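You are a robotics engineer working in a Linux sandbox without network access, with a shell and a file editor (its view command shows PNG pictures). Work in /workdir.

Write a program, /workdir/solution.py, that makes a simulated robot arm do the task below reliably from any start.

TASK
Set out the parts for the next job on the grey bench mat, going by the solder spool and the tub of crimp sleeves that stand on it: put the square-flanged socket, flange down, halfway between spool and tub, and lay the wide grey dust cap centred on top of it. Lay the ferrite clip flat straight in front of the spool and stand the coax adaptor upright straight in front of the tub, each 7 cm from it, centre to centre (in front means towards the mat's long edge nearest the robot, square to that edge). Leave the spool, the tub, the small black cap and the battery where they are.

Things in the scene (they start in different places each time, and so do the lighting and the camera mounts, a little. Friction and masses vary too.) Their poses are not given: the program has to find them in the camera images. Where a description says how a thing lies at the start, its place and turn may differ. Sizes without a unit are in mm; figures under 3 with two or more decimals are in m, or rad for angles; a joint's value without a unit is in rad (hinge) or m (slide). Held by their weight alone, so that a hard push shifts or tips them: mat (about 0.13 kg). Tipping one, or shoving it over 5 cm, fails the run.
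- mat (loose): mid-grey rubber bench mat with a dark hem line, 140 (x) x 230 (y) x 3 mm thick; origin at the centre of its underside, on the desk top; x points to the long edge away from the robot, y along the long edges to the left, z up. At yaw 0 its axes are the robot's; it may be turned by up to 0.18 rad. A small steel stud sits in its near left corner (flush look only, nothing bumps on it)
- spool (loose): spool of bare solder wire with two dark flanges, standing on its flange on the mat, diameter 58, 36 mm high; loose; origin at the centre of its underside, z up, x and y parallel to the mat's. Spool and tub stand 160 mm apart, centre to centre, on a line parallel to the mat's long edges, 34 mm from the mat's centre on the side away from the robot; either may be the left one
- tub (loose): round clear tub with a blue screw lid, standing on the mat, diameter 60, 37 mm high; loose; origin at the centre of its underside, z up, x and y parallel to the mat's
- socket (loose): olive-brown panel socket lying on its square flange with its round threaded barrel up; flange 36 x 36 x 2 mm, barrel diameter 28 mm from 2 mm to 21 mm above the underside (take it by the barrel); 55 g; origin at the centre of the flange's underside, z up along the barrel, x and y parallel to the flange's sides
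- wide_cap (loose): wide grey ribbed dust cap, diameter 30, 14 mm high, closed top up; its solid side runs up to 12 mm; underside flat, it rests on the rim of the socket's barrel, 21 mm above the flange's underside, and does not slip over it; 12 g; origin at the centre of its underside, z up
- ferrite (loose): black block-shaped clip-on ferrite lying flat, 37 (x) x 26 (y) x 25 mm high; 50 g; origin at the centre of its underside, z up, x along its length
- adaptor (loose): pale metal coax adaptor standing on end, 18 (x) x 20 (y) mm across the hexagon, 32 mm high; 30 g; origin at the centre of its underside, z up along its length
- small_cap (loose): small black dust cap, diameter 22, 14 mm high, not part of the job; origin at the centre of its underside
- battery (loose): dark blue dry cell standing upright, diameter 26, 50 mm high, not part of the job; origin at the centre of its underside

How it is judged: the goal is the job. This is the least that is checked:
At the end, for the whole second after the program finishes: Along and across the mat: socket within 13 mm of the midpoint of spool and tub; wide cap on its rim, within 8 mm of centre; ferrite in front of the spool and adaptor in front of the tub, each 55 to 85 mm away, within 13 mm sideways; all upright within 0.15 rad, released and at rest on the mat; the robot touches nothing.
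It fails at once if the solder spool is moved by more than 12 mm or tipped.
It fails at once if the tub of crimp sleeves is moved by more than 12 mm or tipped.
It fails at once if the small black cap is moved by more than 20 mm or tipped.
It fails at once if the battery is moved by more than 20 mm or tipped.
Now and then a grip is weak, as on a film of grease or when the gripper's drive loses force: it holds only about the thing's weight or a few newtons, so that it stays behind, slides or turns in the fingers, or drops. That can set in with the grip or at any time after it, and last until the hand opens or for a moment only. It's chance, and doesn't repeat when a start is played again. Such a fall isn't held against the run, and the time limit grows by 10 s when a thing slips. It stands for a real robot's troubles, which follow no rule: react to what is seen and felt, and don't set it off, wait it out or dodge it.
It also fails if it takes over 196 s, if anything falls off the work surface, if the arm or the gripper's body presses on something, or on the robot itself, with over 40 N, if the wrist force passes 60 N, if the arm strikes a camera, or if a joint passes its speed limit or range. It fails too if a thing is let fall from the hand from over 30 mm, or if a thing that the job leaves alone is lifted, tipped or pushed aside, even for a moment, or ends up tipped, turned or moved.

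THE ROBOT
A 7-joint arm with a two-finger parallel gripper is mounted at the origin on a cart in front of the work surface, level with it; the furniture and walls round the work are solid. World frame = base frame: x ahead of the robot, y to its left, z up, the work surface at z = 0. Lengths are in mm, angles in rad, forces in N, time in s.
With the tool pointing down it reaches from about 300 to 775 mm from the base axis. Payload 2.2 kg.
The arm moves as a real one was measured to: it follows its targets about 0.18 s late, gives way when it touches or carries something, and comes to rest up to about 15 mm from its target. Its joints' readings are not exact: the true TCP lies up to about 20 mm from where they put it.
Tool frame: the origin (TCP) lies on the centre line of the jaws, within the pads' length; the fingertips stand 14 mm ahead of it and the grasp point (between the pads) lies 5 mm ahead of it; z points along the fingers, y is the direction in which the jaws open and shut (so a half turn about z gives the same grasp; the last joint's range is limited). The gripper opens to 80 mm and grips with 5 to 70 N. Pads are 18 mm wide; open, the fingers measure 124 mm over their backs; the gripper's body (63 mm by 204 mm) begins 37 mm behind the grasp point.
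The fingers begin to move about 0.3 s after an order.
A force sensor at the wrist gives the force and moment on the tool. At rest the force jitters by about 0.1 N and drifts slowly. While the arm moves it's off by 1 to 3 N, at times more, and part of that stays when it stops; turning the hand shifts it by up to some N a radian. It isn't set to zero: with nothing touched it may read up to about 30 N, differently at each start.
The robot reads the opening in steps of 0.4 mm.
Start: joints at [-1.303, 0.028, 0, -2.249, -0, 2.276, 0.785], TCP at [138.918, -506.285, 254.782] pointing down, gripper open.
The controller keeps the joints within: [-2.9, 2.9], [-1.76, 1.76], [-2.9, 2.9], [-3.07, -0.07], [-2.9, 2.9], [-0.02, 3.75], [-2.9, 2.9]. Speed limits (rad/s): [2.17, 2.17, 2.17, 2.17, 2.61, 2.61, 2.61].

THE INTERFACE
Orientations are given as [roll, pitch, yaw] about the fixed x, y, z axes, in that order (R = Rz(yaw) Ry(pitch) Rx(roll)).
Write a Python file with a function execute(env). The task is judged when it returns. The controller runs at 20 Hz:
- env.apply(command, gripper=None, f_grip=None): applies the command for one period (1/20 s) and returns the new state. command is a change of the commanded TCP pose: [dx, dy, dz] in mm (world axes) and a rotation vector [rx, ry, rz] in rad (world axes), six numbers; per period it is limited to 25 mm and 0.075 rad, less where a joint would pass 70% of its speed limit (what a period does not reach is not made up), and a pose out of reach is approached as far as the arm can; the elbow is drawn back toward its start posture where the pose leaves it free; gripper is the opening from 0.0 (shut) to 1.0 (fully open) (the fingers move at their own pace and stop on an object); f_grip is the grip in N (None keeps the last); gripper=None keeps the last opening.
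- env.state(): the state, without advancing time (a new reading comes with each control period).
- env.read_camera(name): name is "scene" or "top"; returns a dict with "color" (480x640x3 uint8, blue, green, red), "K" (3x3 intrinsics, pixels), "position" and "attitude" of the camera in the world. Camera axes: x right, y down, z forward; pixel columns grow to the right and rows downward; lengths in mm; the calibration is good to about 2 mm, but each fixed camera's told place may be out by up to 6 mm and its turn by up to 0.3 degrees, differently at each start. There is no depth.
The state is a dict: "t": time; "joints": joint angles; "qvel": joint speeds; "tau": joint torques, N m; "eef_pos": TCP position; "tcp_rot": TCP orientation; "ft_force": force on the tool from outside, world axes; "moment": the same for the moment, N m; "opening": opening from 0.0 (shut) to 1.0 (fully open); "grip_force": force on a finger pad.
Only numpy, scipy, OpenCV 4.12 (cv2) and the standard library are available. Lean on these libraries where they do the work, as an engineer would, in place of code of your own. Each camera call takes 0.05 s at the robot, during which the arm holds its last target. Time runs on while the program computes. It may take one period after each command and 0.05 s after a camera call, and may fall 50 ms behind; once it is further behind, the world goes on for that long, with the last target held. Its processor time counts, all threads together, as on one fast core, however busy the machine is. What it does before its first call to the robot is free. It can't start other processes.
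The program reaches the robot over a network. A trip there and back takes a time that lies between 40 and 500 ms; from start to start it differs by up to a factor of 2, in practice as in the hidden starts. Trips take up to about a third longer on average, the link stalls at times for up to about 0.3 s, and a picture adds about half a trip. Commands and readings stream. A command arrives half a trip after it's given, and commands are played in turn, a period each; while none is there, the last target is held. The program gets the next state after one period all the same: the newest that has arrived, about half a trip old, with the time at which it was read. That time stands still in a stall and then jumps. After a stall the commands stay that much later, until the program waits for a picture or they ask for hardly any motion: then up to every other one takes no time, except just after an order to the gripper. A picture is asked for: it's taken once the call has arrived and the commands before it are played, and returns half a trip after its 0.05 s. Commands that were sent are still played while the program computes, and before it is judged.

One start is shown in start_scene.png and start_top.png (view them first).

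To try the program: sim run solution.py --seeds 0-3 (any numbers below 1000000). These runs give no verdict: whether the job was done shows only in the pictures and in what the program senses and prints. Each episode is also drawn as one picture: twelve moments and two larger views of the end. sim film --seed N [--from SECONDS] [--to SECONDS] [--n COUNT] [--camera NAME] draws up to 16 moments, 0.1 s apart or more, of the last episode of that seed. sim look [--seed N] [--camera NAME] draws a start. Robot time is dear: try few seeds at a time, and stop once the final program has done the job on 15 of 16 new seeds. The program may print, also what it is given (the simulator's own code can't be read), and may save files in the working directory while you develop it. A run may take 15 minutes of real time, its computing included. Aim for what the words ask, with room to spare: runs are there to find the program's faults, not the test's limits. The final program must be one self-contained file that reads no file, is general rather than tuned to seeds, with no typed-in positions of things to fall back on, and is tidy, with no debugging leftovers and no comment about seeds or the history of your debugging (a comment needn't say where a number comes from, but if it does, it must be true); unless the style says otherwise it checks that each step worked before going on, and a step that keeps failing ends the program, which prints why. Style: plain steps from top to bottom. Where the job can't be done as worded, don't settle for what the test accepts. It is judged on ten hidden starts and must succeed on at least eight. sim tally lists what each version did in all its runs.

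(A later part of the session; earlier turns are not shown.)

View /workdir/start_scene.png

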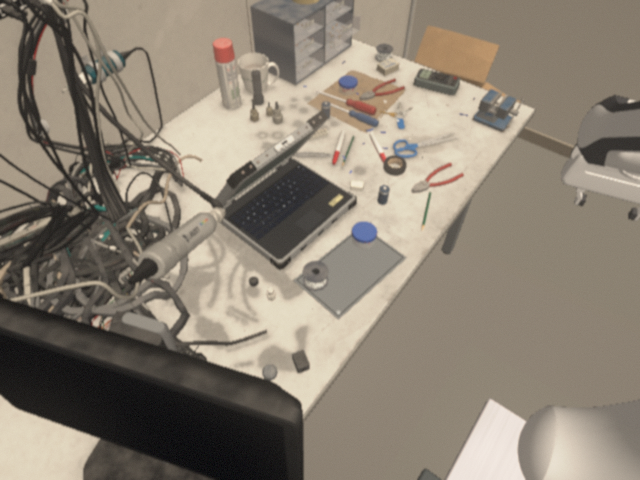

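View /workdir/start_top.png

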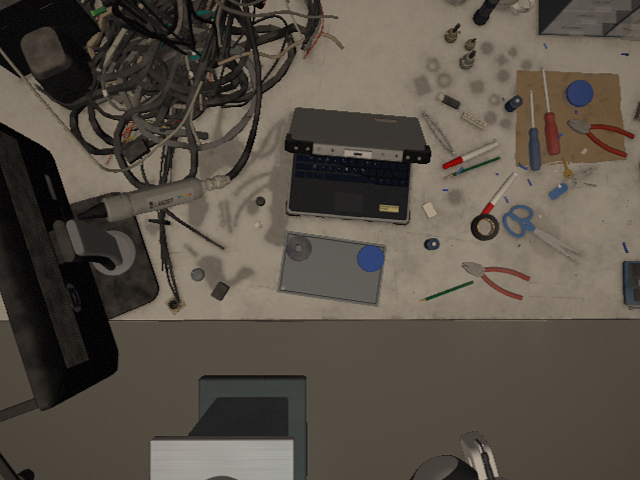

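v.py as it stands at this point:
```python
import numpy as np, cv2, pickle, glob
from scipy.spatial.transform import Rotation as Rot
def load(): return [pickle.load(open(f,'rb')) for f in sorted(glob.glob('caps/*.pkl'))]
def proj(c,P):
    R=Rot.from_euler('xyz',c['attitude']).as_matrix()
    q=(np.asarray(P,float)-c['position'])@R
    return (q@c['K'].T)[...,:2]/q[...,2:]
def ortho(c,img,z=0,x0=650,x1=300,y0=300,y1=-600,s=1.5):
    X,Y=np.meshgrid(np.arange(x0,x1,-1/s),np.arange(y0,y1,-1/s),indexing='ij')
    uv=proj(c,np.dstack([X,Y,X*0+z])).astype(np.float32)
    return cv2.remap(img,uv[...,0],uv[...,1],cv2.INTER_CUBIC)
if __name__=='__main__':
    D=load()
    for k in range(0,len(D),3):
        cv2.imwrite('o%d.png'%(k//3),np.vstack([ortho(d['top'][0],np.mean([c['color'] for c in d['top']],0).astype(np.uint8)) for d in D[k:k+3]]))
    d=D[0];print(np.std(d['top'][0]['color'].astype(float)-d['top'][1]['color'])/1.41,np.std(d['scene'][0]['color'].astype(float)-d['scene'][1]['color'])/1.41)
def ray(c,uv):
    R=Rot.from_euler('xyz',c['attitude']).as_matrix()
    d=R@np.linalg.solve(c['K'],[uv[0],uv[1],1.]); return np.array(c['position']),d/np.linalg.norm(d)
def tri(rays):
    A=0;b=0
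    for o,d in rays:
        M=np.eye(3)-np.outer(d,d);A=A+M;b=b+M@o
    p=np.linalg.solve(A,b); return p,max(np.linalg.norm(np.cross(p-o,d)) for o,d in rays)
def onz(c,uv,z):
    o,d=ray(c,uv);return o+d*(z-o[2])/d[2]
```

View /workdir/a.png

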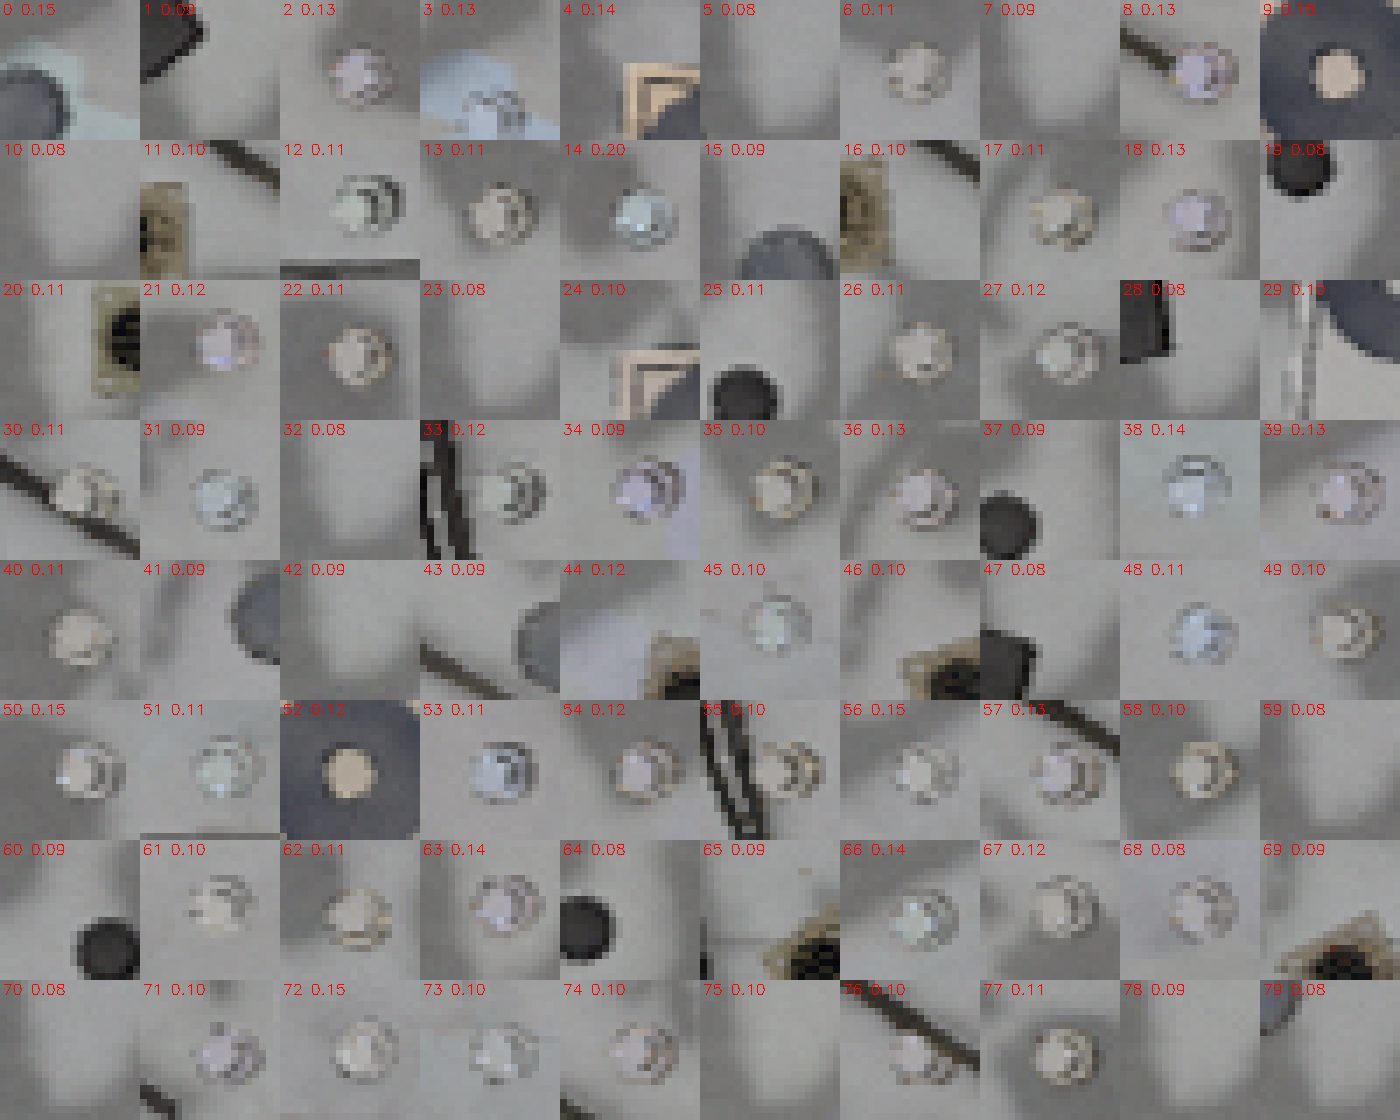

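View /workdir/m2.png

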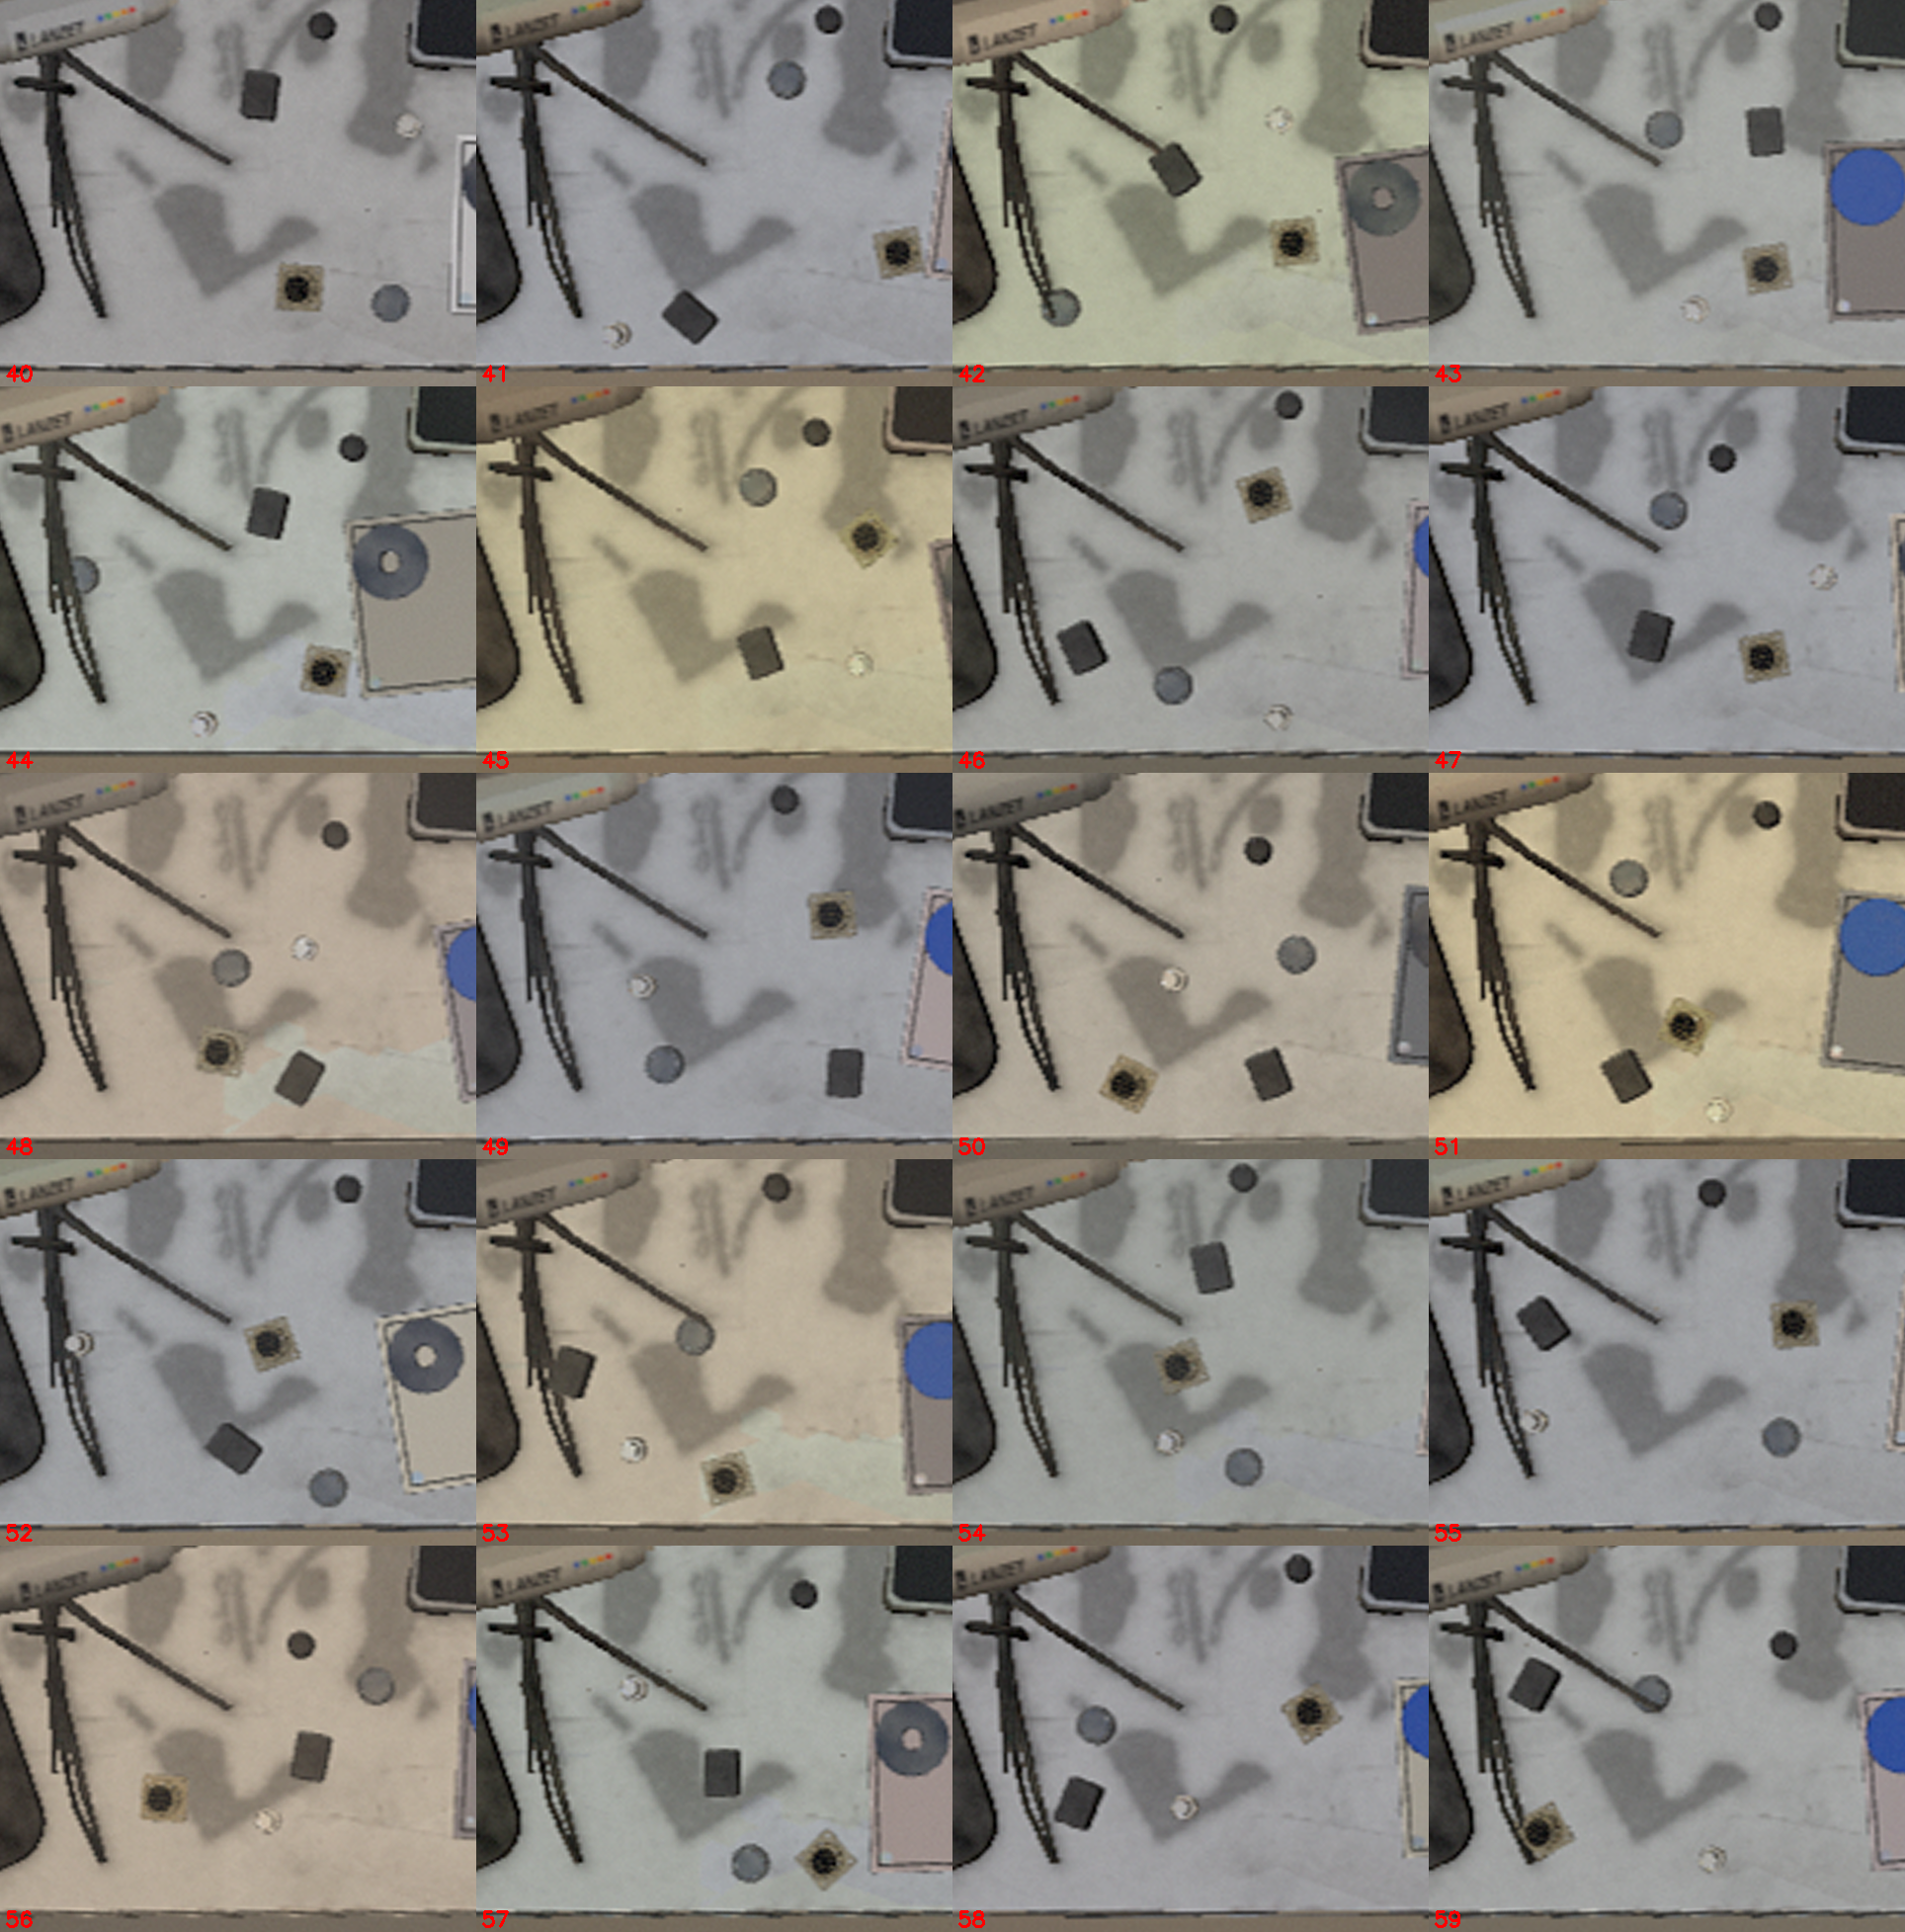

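```bash
cd /workdir; cat > per.py <<'E'
import cv2, numpy as np
from scipy.spatial.transform import Rotation

X_NEAR, X_FAR, Y_RIGHT, Y_LEFT = 390, 730, -520, 170
GRID = np.dstack(np.meshgrid(np.arange(X_NEAR, X_FAR), np.arange(Y_RIGHT, Y_LEFT), indexing="ij")).astype(np.float32)
KX, KY = np.mgrid[-36:37, -36:37]
KR = np.hypot(KX, KY)

def unit(a): return np.array([np.cos(a), np.sin(a)])
def disc(r): return np.clip(r + .5 - KR, 0, 1).astype(np.float32)
def block(l, w, yaw):
    a, b = KX*np.cos(yaw)+KY*np.sin(yaw), KY*np.cos(yaw)-KX*np.sin(yaw)
    return (np.clip(l/2+.5-abs(a),0,1)*np.clip(w/2+.5-abs(b),0,1)).astype(np.float32)
def share(im, shape): return cv2.filter2D(im.astype(np.float32), -1, shape/shape.sum())
def ramp(v, lo, hi): return np.clip((v-lo)/(hi-lo),0,1)
def away(p): return np.hypot(GRID[...,0]-p[0],GRID[...,1]-p[1])
def peak(s):
    i=np.unravel_index(s.argmax(),s.shape); return GRID[i].astype(float), float(s[i])

class View:
    def __init__(s, shot, z=20):
        s.eye=np.array(shot['position']); s.z=z
        R=Rotation.from_euler('xyz',shot['attitude']).as_matrix()
        H=shot['K']@R.T@np.c_[[0,1,0],[1,0,0],np.array([X_NEAR,Y_RIGHT,z])-s.eye]
        im=cv2.warpPerspective(shot['color'].astype(np.float32),H,GRID.shape[1::-1],flags=cv2.INTER_CUBIC|cv2.WARP_INVERSE_MAP)
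        s.col=np.maximum(im,1)/np.median(im[40:300:3,-320::3],(0,1))
        s.grey=s.col.mean(2)
        c=cv2.GaussianBlur(s.col,(0,0),1)
        s.blue=np.log(2*c[...,0]/(c[...,1]+c[...,2]))
        g=cv2.GaussianBlur(s.grey,(0,0),.8)
        s.gx,s.gy=np.gradient(g)
        s.line=cv2.morphologyEx(s.grey,cv2.MORPH_BLACKHAT,cv2.getStructuringElement(cv2.MORPH_ELLIPSE,(7,7)))
    def outline(s,shape,full):
        n=np.maximum(np.hypot(s.gx,s.gy),full); kx,ky=np.gradient(-shape)
        return (cv2.filter2D(s.gx/n,-1,kx)+cv2.filter2D(s.gy/n,-1,ky))/np.hypot(kx,ky).sum()
    def at(s,p,z): return s.eye[:2]+(p-s.eye[:2])*(s.eye[2]-z)/(s.eye[2]-s.z)

def scores(v):
    S={}
    S['tub']=share(ramp(v.blue,.3,.6),disc(30.5))-share(ramp(v.blue,.3,.6),disc(35)-disc(31))
    S['spool']=v.outline(disc(29.5),.02)
    dark=ramp(v.grey,.62,.5)
    S['small']=v.outline(disc(11),.05)*share(dark,disc(10))*(1-share(dark,disc(18)-disc(14)))
    fs=[v.outline(block(37.5,28,a),.05)*share(dark,block(35,24,a))**2 for a in np.arange(0,np.pi,np.pi/18)]
    S['ferrite']=np.max(fs,0)
    olive=ramp(v.blue,-.08,-.22)
    S['socket']=(v.outline(disc(10),.04)+share(olive,disc(18)-disc(12)))/2*ramp(share(v.grey,disc(8)),.7,.55)
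    clear=ramp(cv2.erode(v.grey,np.ones((3,3))),.4,.55)
    S['cap']=v.outline(disc(15),.03)*share(ramp(v.grey,.4,.55)*ramp(v.grey,1,.9)*(1-olive),disc(13))**.5
    cable=cv2.dilate(ramp(v.grey,.55,.45),np.ones((5,5)))
    ring=ramp(v.line,.02,.1)*(1-cable)
    S['adaptor']=(share(ring,disc(11)-disc(6))-share(ring,disc(19)-disc(14)))*ramp(share(v.grey,disc(6)),.75,.95)
    return S
E
cat > p2.py <<'E'
from v import load,pickle
from per import *
import time
A=pickle.load(open('all.pkl','rb'))
out={};res={}
for i,d in enumerate(A):
    t=time.process_time();v=View(d['top'][0]);S=scores(v);t=time.process_time()-t
    tub,_=peak(S['tub']);S['spool']*=(abs(away(tub)-162)<5)&(abs(GRID[...,0]-tub[0])<35);sp,_=peak(S['spool'])
    mid=(tub+sp)/2;ey=(tub-sp)/np.linalg.norm(tub-sp);ey*=np.sign(ey[1]);ex=np.array([ey[1],-ey[0]])
    free=((GRID-mid)@ey>125)&(GRID[...,0]>425)&(GRID[...,1]<130)&(GRID[...,0]<715)
    for n in ('tub','spool','ferrite','socket','small','cap','adaptor'):
        s=S[n]*(free if n not in('tub','spool') else 1);p,sc=peak(s);q,s2=peak(s*(away(p)>20))
        if n not in('tub','spool'): free=free&(away(p)>30)
        res.setdefault(n,[]).append((sc,s2,*p))
        w=40 if n in('tub','spool') else 28
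        im=cv2.getRectSubPix(v.col,(2*w+1,2*w+1),(p[1]-Y_RIGHT,p[0]-X_NEAR))[::-1,::-1]
        im=cv2.resize(np.clip(im*150,0,255).astype(np.uint8),(140,140),interpolation=cv2.INTER_CUBIC)
        cv2.circle(im,(70,70),1,(0,0,255),-1);cv2.putText(im,'%d %.2f %.2f'%(i,sc,s2),(2,12),0,.45,(0,0,255),1);out.setdefault(n,[]).append(im)
print(t)
for n in out:
    cv2.imwrite('d_%s.png'%n,np.vstack([np.hstack(out[n][j:j+10]) for j in range(0,80,10)]))
    r=np.array(res[n]);print(n,r.min(0).round(2),r.max(0).round(2),[(int(i),*r[i,:2].round(2).tolist()) for i in np.argsort(r[:,0]-r[:,1])[:5]])
d=np.linalg.norm(np.array(res['tub'])[:,2:]-np.array(res['spool'])[:,2:],axis=1);print(d.mean(),d.std())
cv2.imwrite('a.png',np.hstack([cv2.imread('d_%s.png'%n)[:,:] for n in('adaptor',)]))
E
python3 p2.py
```

View /workdir/d_adaptor.png

View /workdir/d_cap.png

View /workdir/d_socket.png

```text
1.306335433000001
tub [ 8.80e-01  2.20e-01  5.34e+02 -3.97e+02] [ 9.60e-01  4.60e-01  5.86e+02 -1.61e+02] [(5, 0.91, 0.46), (7, 0.92, 0.41), (4, 0.9, 0.39), (15, 0.91, 0.4), (69, 0.91, 0.4)]
spool [ 7.10e-01  8.00e-02  5.31e+02 -3.99e+02] [ 9.40e-01  3.50e-01  5.89e+02 -1.33e+02] [(0, 0.8, 0.29), (61, 0.71, 0.19), (42, 0.79, 0.27), (25, 0.88, 0.33), (74, 0.91, 0.35)]
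ferrite [ 6.40e-01  2.80e-01  4.45e+02 -1.17e+02] [9.60e-01 4.90e-01 6.32e+02 9.90e+01] [(2, 0.74, 0.48), (68, 0.69, 0.38), (53, 0.64, 0.31), (10, 0.87, 0.46), (26, 0.72, 0.31)]
socket [ 5.10e-01  3.40e-01  4.48e+02 -1.58e+02] [8.9e-01 5.5e-01 6.4e+02 9.8e+01] [(48, 0.51, 0.49), (3, 0.53, 0.49), (0, 0.54, 0.49), (53, 0.53, 0.47), (31, 0.56, 0.49)]
small [ 3.10e-01  2.50e-01  5.65e+02 -1.25e+02] [9.80e-01 4.30e-01 6.99e+02 1.28e+02] [(35, 0.33, 0.33), (52, 0.35, 0.34), (62, 0.37, 0.33), (39, 0.36, 0.32), (36, 0.36, 0.31)]
cap [  nan   nan  390. -520.] [ nan  nan 436. 166.] [(50, nan, nan), (59, nan, nan), (58, nan, nan), (57, nan, nan), (56, nan, nan)]
adaptor [ 1.30e-01  9.00e-02  4.34e+02 -1.49e+02] [6.50e-01 3.30e-01 7.13e+02 1.13e+02] [(0, 0.13, 0.11), (26, 0.26, 0.23), (30, 0.28, 0.25), (40, 0.33, 0.3), (21, 0.27, 0.22)]
161.8293098702467 0.6515112582879757
/workdir/per.py:49: RuntimeWarning: invalid value encountered in sqrt
  S['cap']=v.outline(disc(15),.03)*share(ramp(v.grey,.4,.55)*ramp(v.grey,1,.9)*(1-olive),disc(13))**.5
```

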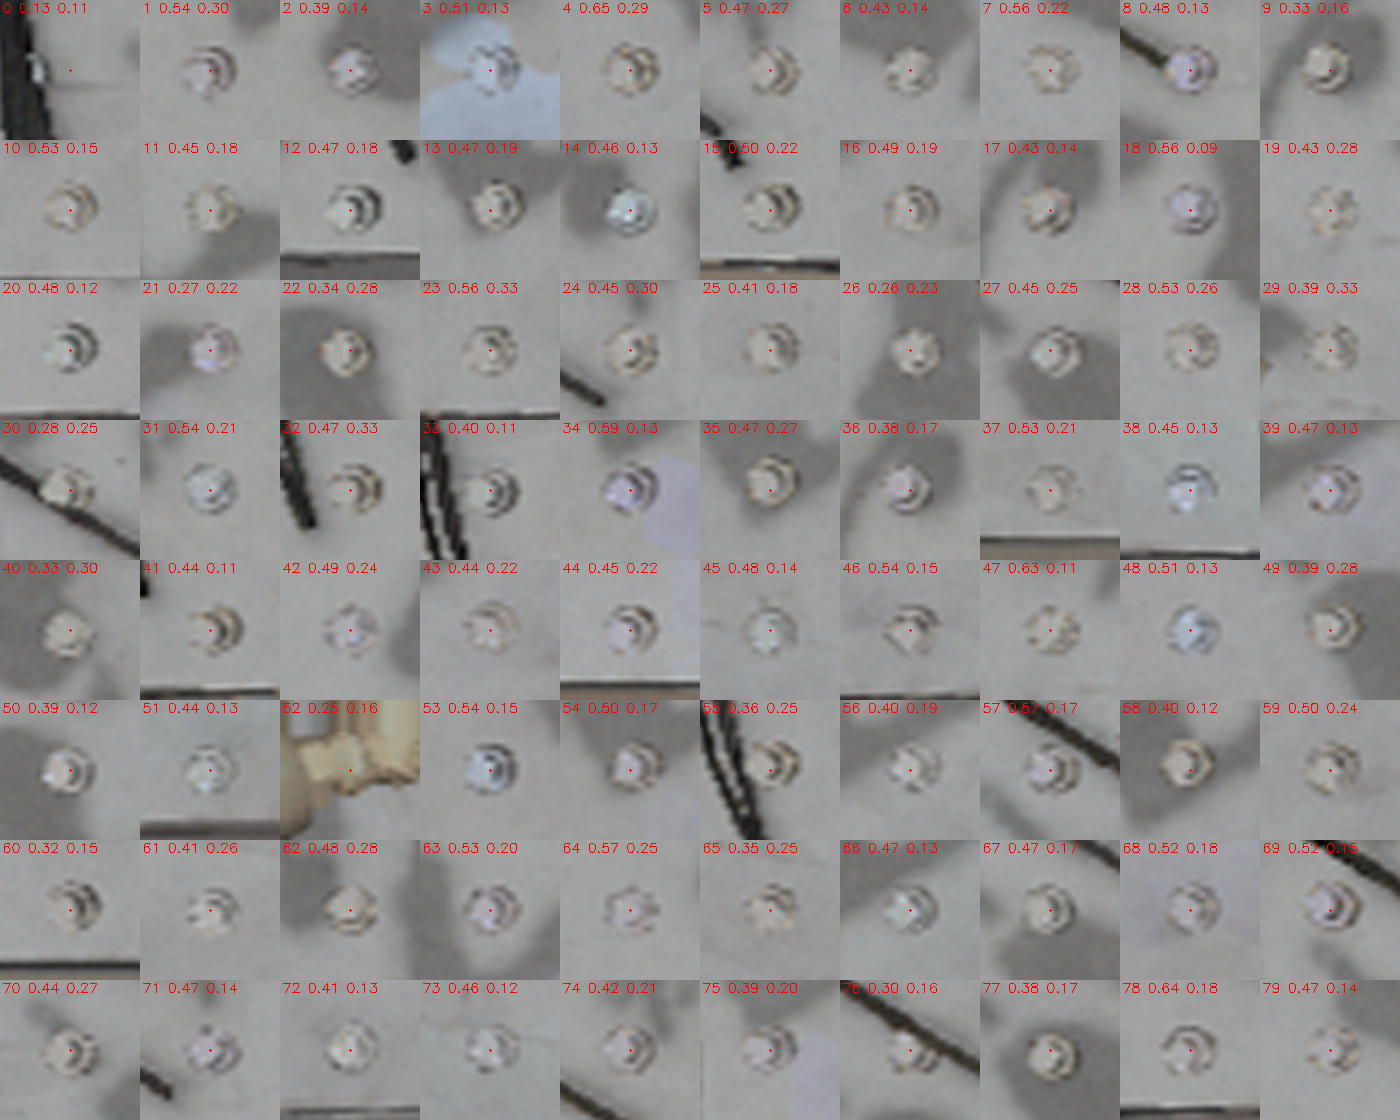

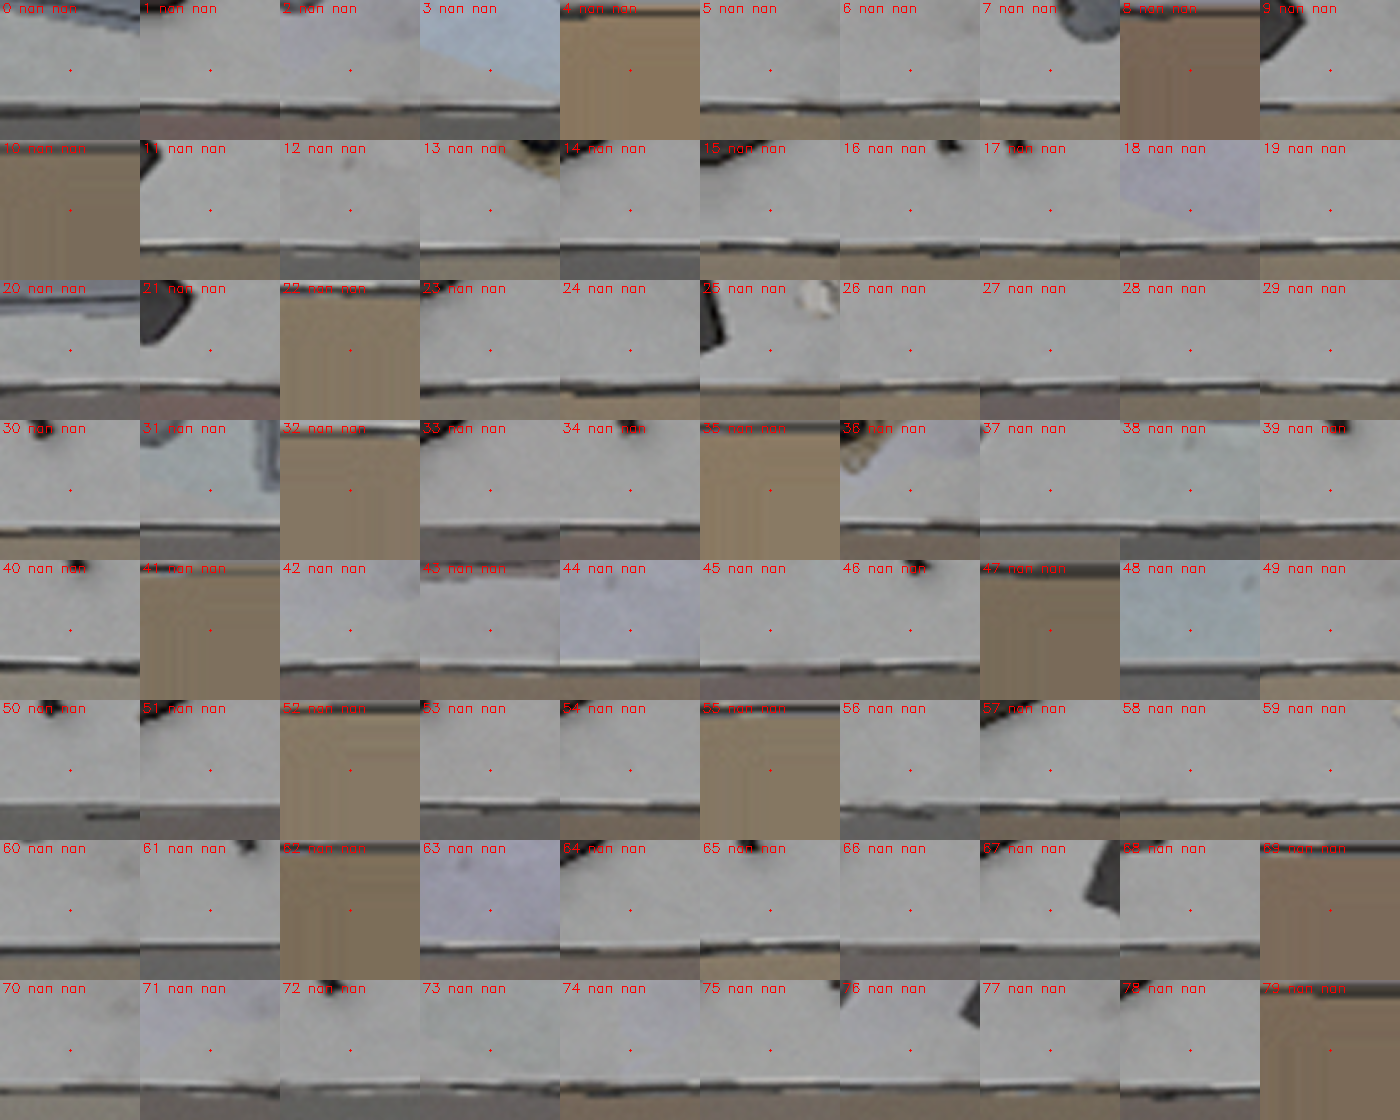

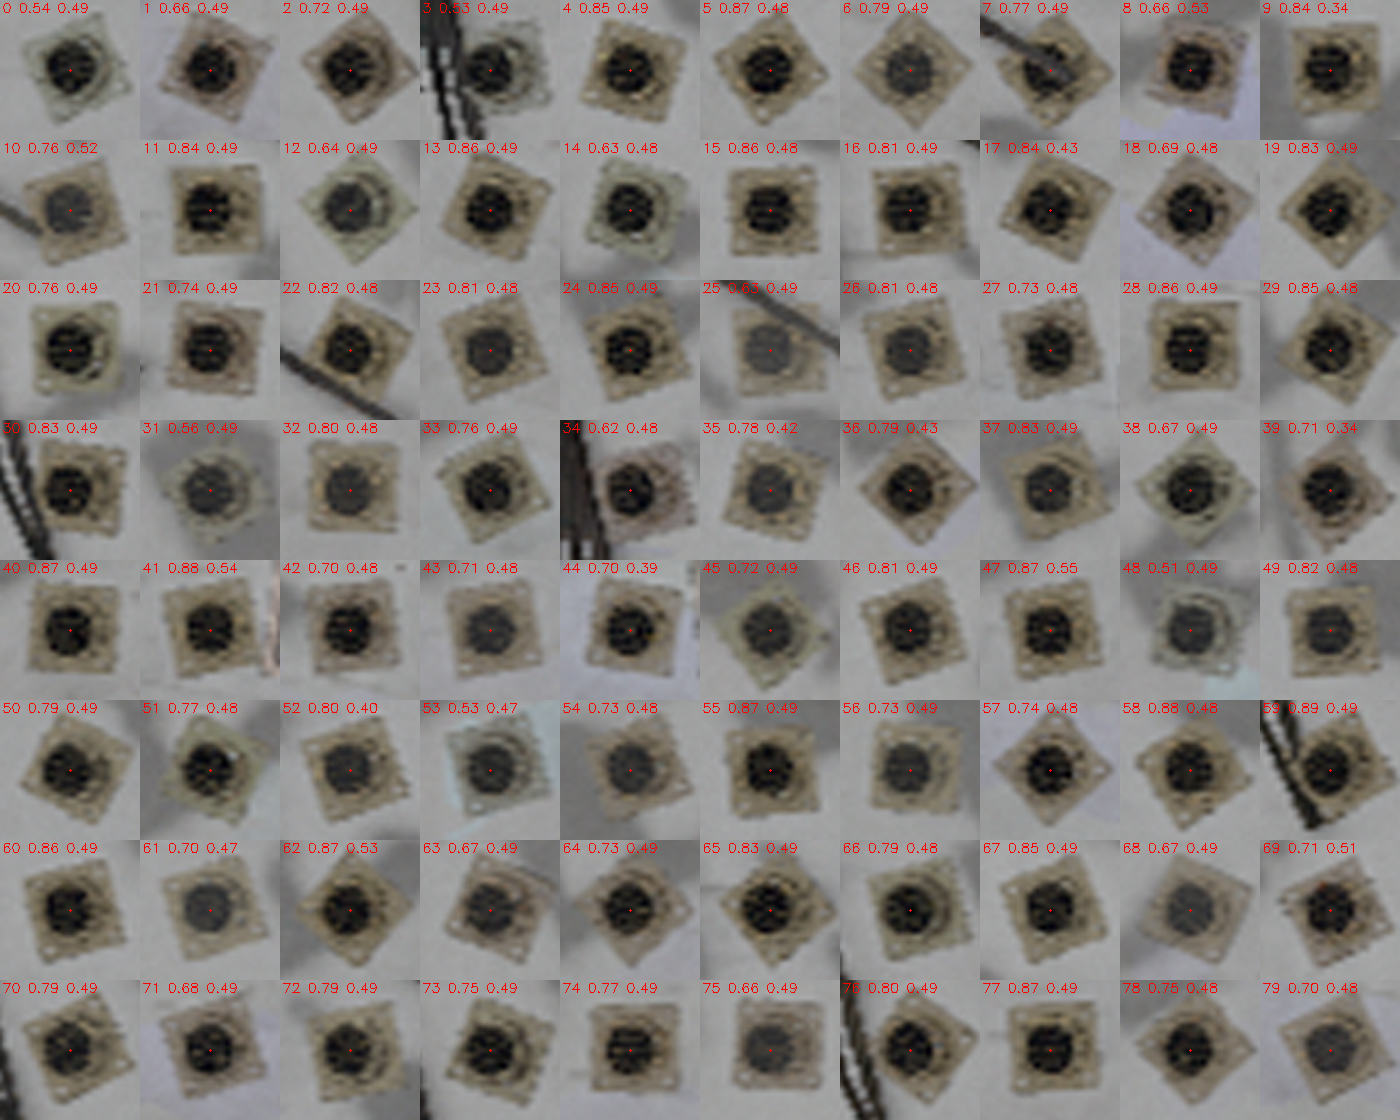

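```bash
cd /workdir; python3 - <<'E'
s=open('per.py').read()
a=s.index("    olive=");b=s.index("    return S")
s=s[:a]+'''    cable=cv2.dilate(ramp(v.grey,.55,.45),np.ones((4,4)))
    ring=ramp(v.line,.02,.1)
    flange=disc(18)-disc(13)
    S['socket']=v.outline(disc(10),.04)*share(ramp(v.grey,.95,.85)*ramp(v.grey,.3,.45),flange)*ramp(share(ring,flange),0.03,.25)*ramp(share(v.grey,disc(8)),.7,.55)
    S['cap']=v.outline(disc(15),.03)*ramp(share(ramp(v.grey,.4,.55)*ramp(v.grey,1,.9),disc(13)),0,.6)
    seen=lambda k:share(ring*(1-cable),k)/np.maximum(share(1-cable,k),.4)
    pale=share(ramp(v.grey,.9,1.05),disc(6))
    S['adaptor']=(seen(disc(11)-disc(6))-seen(disc(19)-disc(14))+.4*np.maximum(-v.outline(disc(7),.04),0))*ramp(share(v.grey,disc(6)),.75,.95)
    S['glint']=ramp(v.grey,.95,1.2)*ramp(share(cable,disc(10)),.4,.6)
'''+s[b:]
s=s.replace('390, 730','390, 760')+"cv2.setNumThreads(1)\n"
open('per.py','w').write(s)
s=open('p2.py').read()
s=s.replace("(GRID[...,0]<715)","(GRID[...,0]+np.maximum(GRID[...,1]+30,0)*.45<690)").replace("'cap','adaptor')","'cap','adaptor','glint')").replace("s=S[n]*(free if n not in('tub','spool') else 1)","s=S[n]*(free if n not in('tub','spool','small') else 1 if n!='small' else (GRID[...,1]>-140)&(away(res['socket'][-1][2:])>30))")
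open('p2.py','w').write(s)
E
python3 p2.py; python3 -c "
import cv2,numpy as np
cv2.imwrite('a.png',cv2.resize(np.hstack([cv2.imread('d_%s.png'%n) for n in('cap','ferrite')]),None,fx=.7,fy=.7,interpolation=cv2.INTER_AREA))
cv2.imwrite('b.png',cv2.resize(np.hstack([cv2.imread('d_%s.png'%n) for n in('adaptor','glint')]),None,fx=.7,fy=.7,interpolation=cv2.INTER_AREA))"
```

View /workdir/a.png

View /workdir/b.png

```text
1.4390775530000042
tub [ 8.80e-01  2.20e-01  5.34e+02 -3.97e+02] [ 9.60e-01  4.60e-01  5.86e+02 -1.61e+02] [(65, 0.92, 0.46), (15, 0.91, 0.44), (7, 0.92, 0.44), (30, 0.93, 0.43), (25, 0.9, 0.41)]
spool [ 7.10e-01  8.00e-02  5.31e+02 -3.99e+02] [ 9.40e-01  3.50e-01  5.89e+02 -1.33e+02] [(0, 0.8, 0.29), (61, 0.71, 0.19), (42, 0.79, 0.27), (25, 0.88, 0.33), (74, 0.91, 0.35)]
ferrite [ 6.40e-01  2.00e-01  4.45e+02 -1.17e+02] [9.60e-01 4.90e-01 6.32e+02 9.90e+01] [(2, 0.74, 0.48), (68, 0.69, 0.38), (10, 0.87, 0.46), (53, 0.64, 0.23), (23, 0.88, 0.46)]
socket [ 3.00e-01  1.60e-01  4.48e+02 -1.57e+02] [9.3e-01 3.1e-01 6.4e+02 9.7e+01] [(43, 0.3, 0.25), (45, 0.31, 0.23), (68, 0.46, 0.28), (78, 0.45, 0.23), (44, 0.55, 0.27)]
small [ 4.40e-01  3.60e-01  6.16e+02 -1.25e+02] [9.80e-01 5.40e-01 7.49e+02 1.35e+02] [(17, 0.47, 0.45), (9, 0.46, 0.39), (39, 0.44, 0.36), (36, 0.46, 0.39), (35, 0.76, 0.46)]
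cap [   0.75    0.55  445.   -145.  ] [  0.98   0.81 666.    93.  ] [(77, 0.78, 0.77), (7, 0.82, 0.8), (27, 0.82, 0.77), (4, 0.8, 0.74), (33, 0.75, 0.68)]
adaptor [ 3.00e-01  2.20e-01  4.36e+02 -1.49e+02] [8.40e-01 3.10e-01 6.70e+02 1.12e+02] [(0, 0.3, 0.24), (52, 0.44, 0.25), (33, 0.51, 0.31), (60, 0.45, 0.24), (41, 0.47, 0.26)]
glint [4.90e-01 3.00e-01 4.95e+02 1.07e+02] [  0.87   0.76 536.   129.  ] [(23, 0.6, 0.6), (17, 0.68, 0.67), (16, 0.65, 0.64), (38, 0.66, 0.65), (7, 0.68, 0.67)]
161.8293098702467 0.6515112582879757
```

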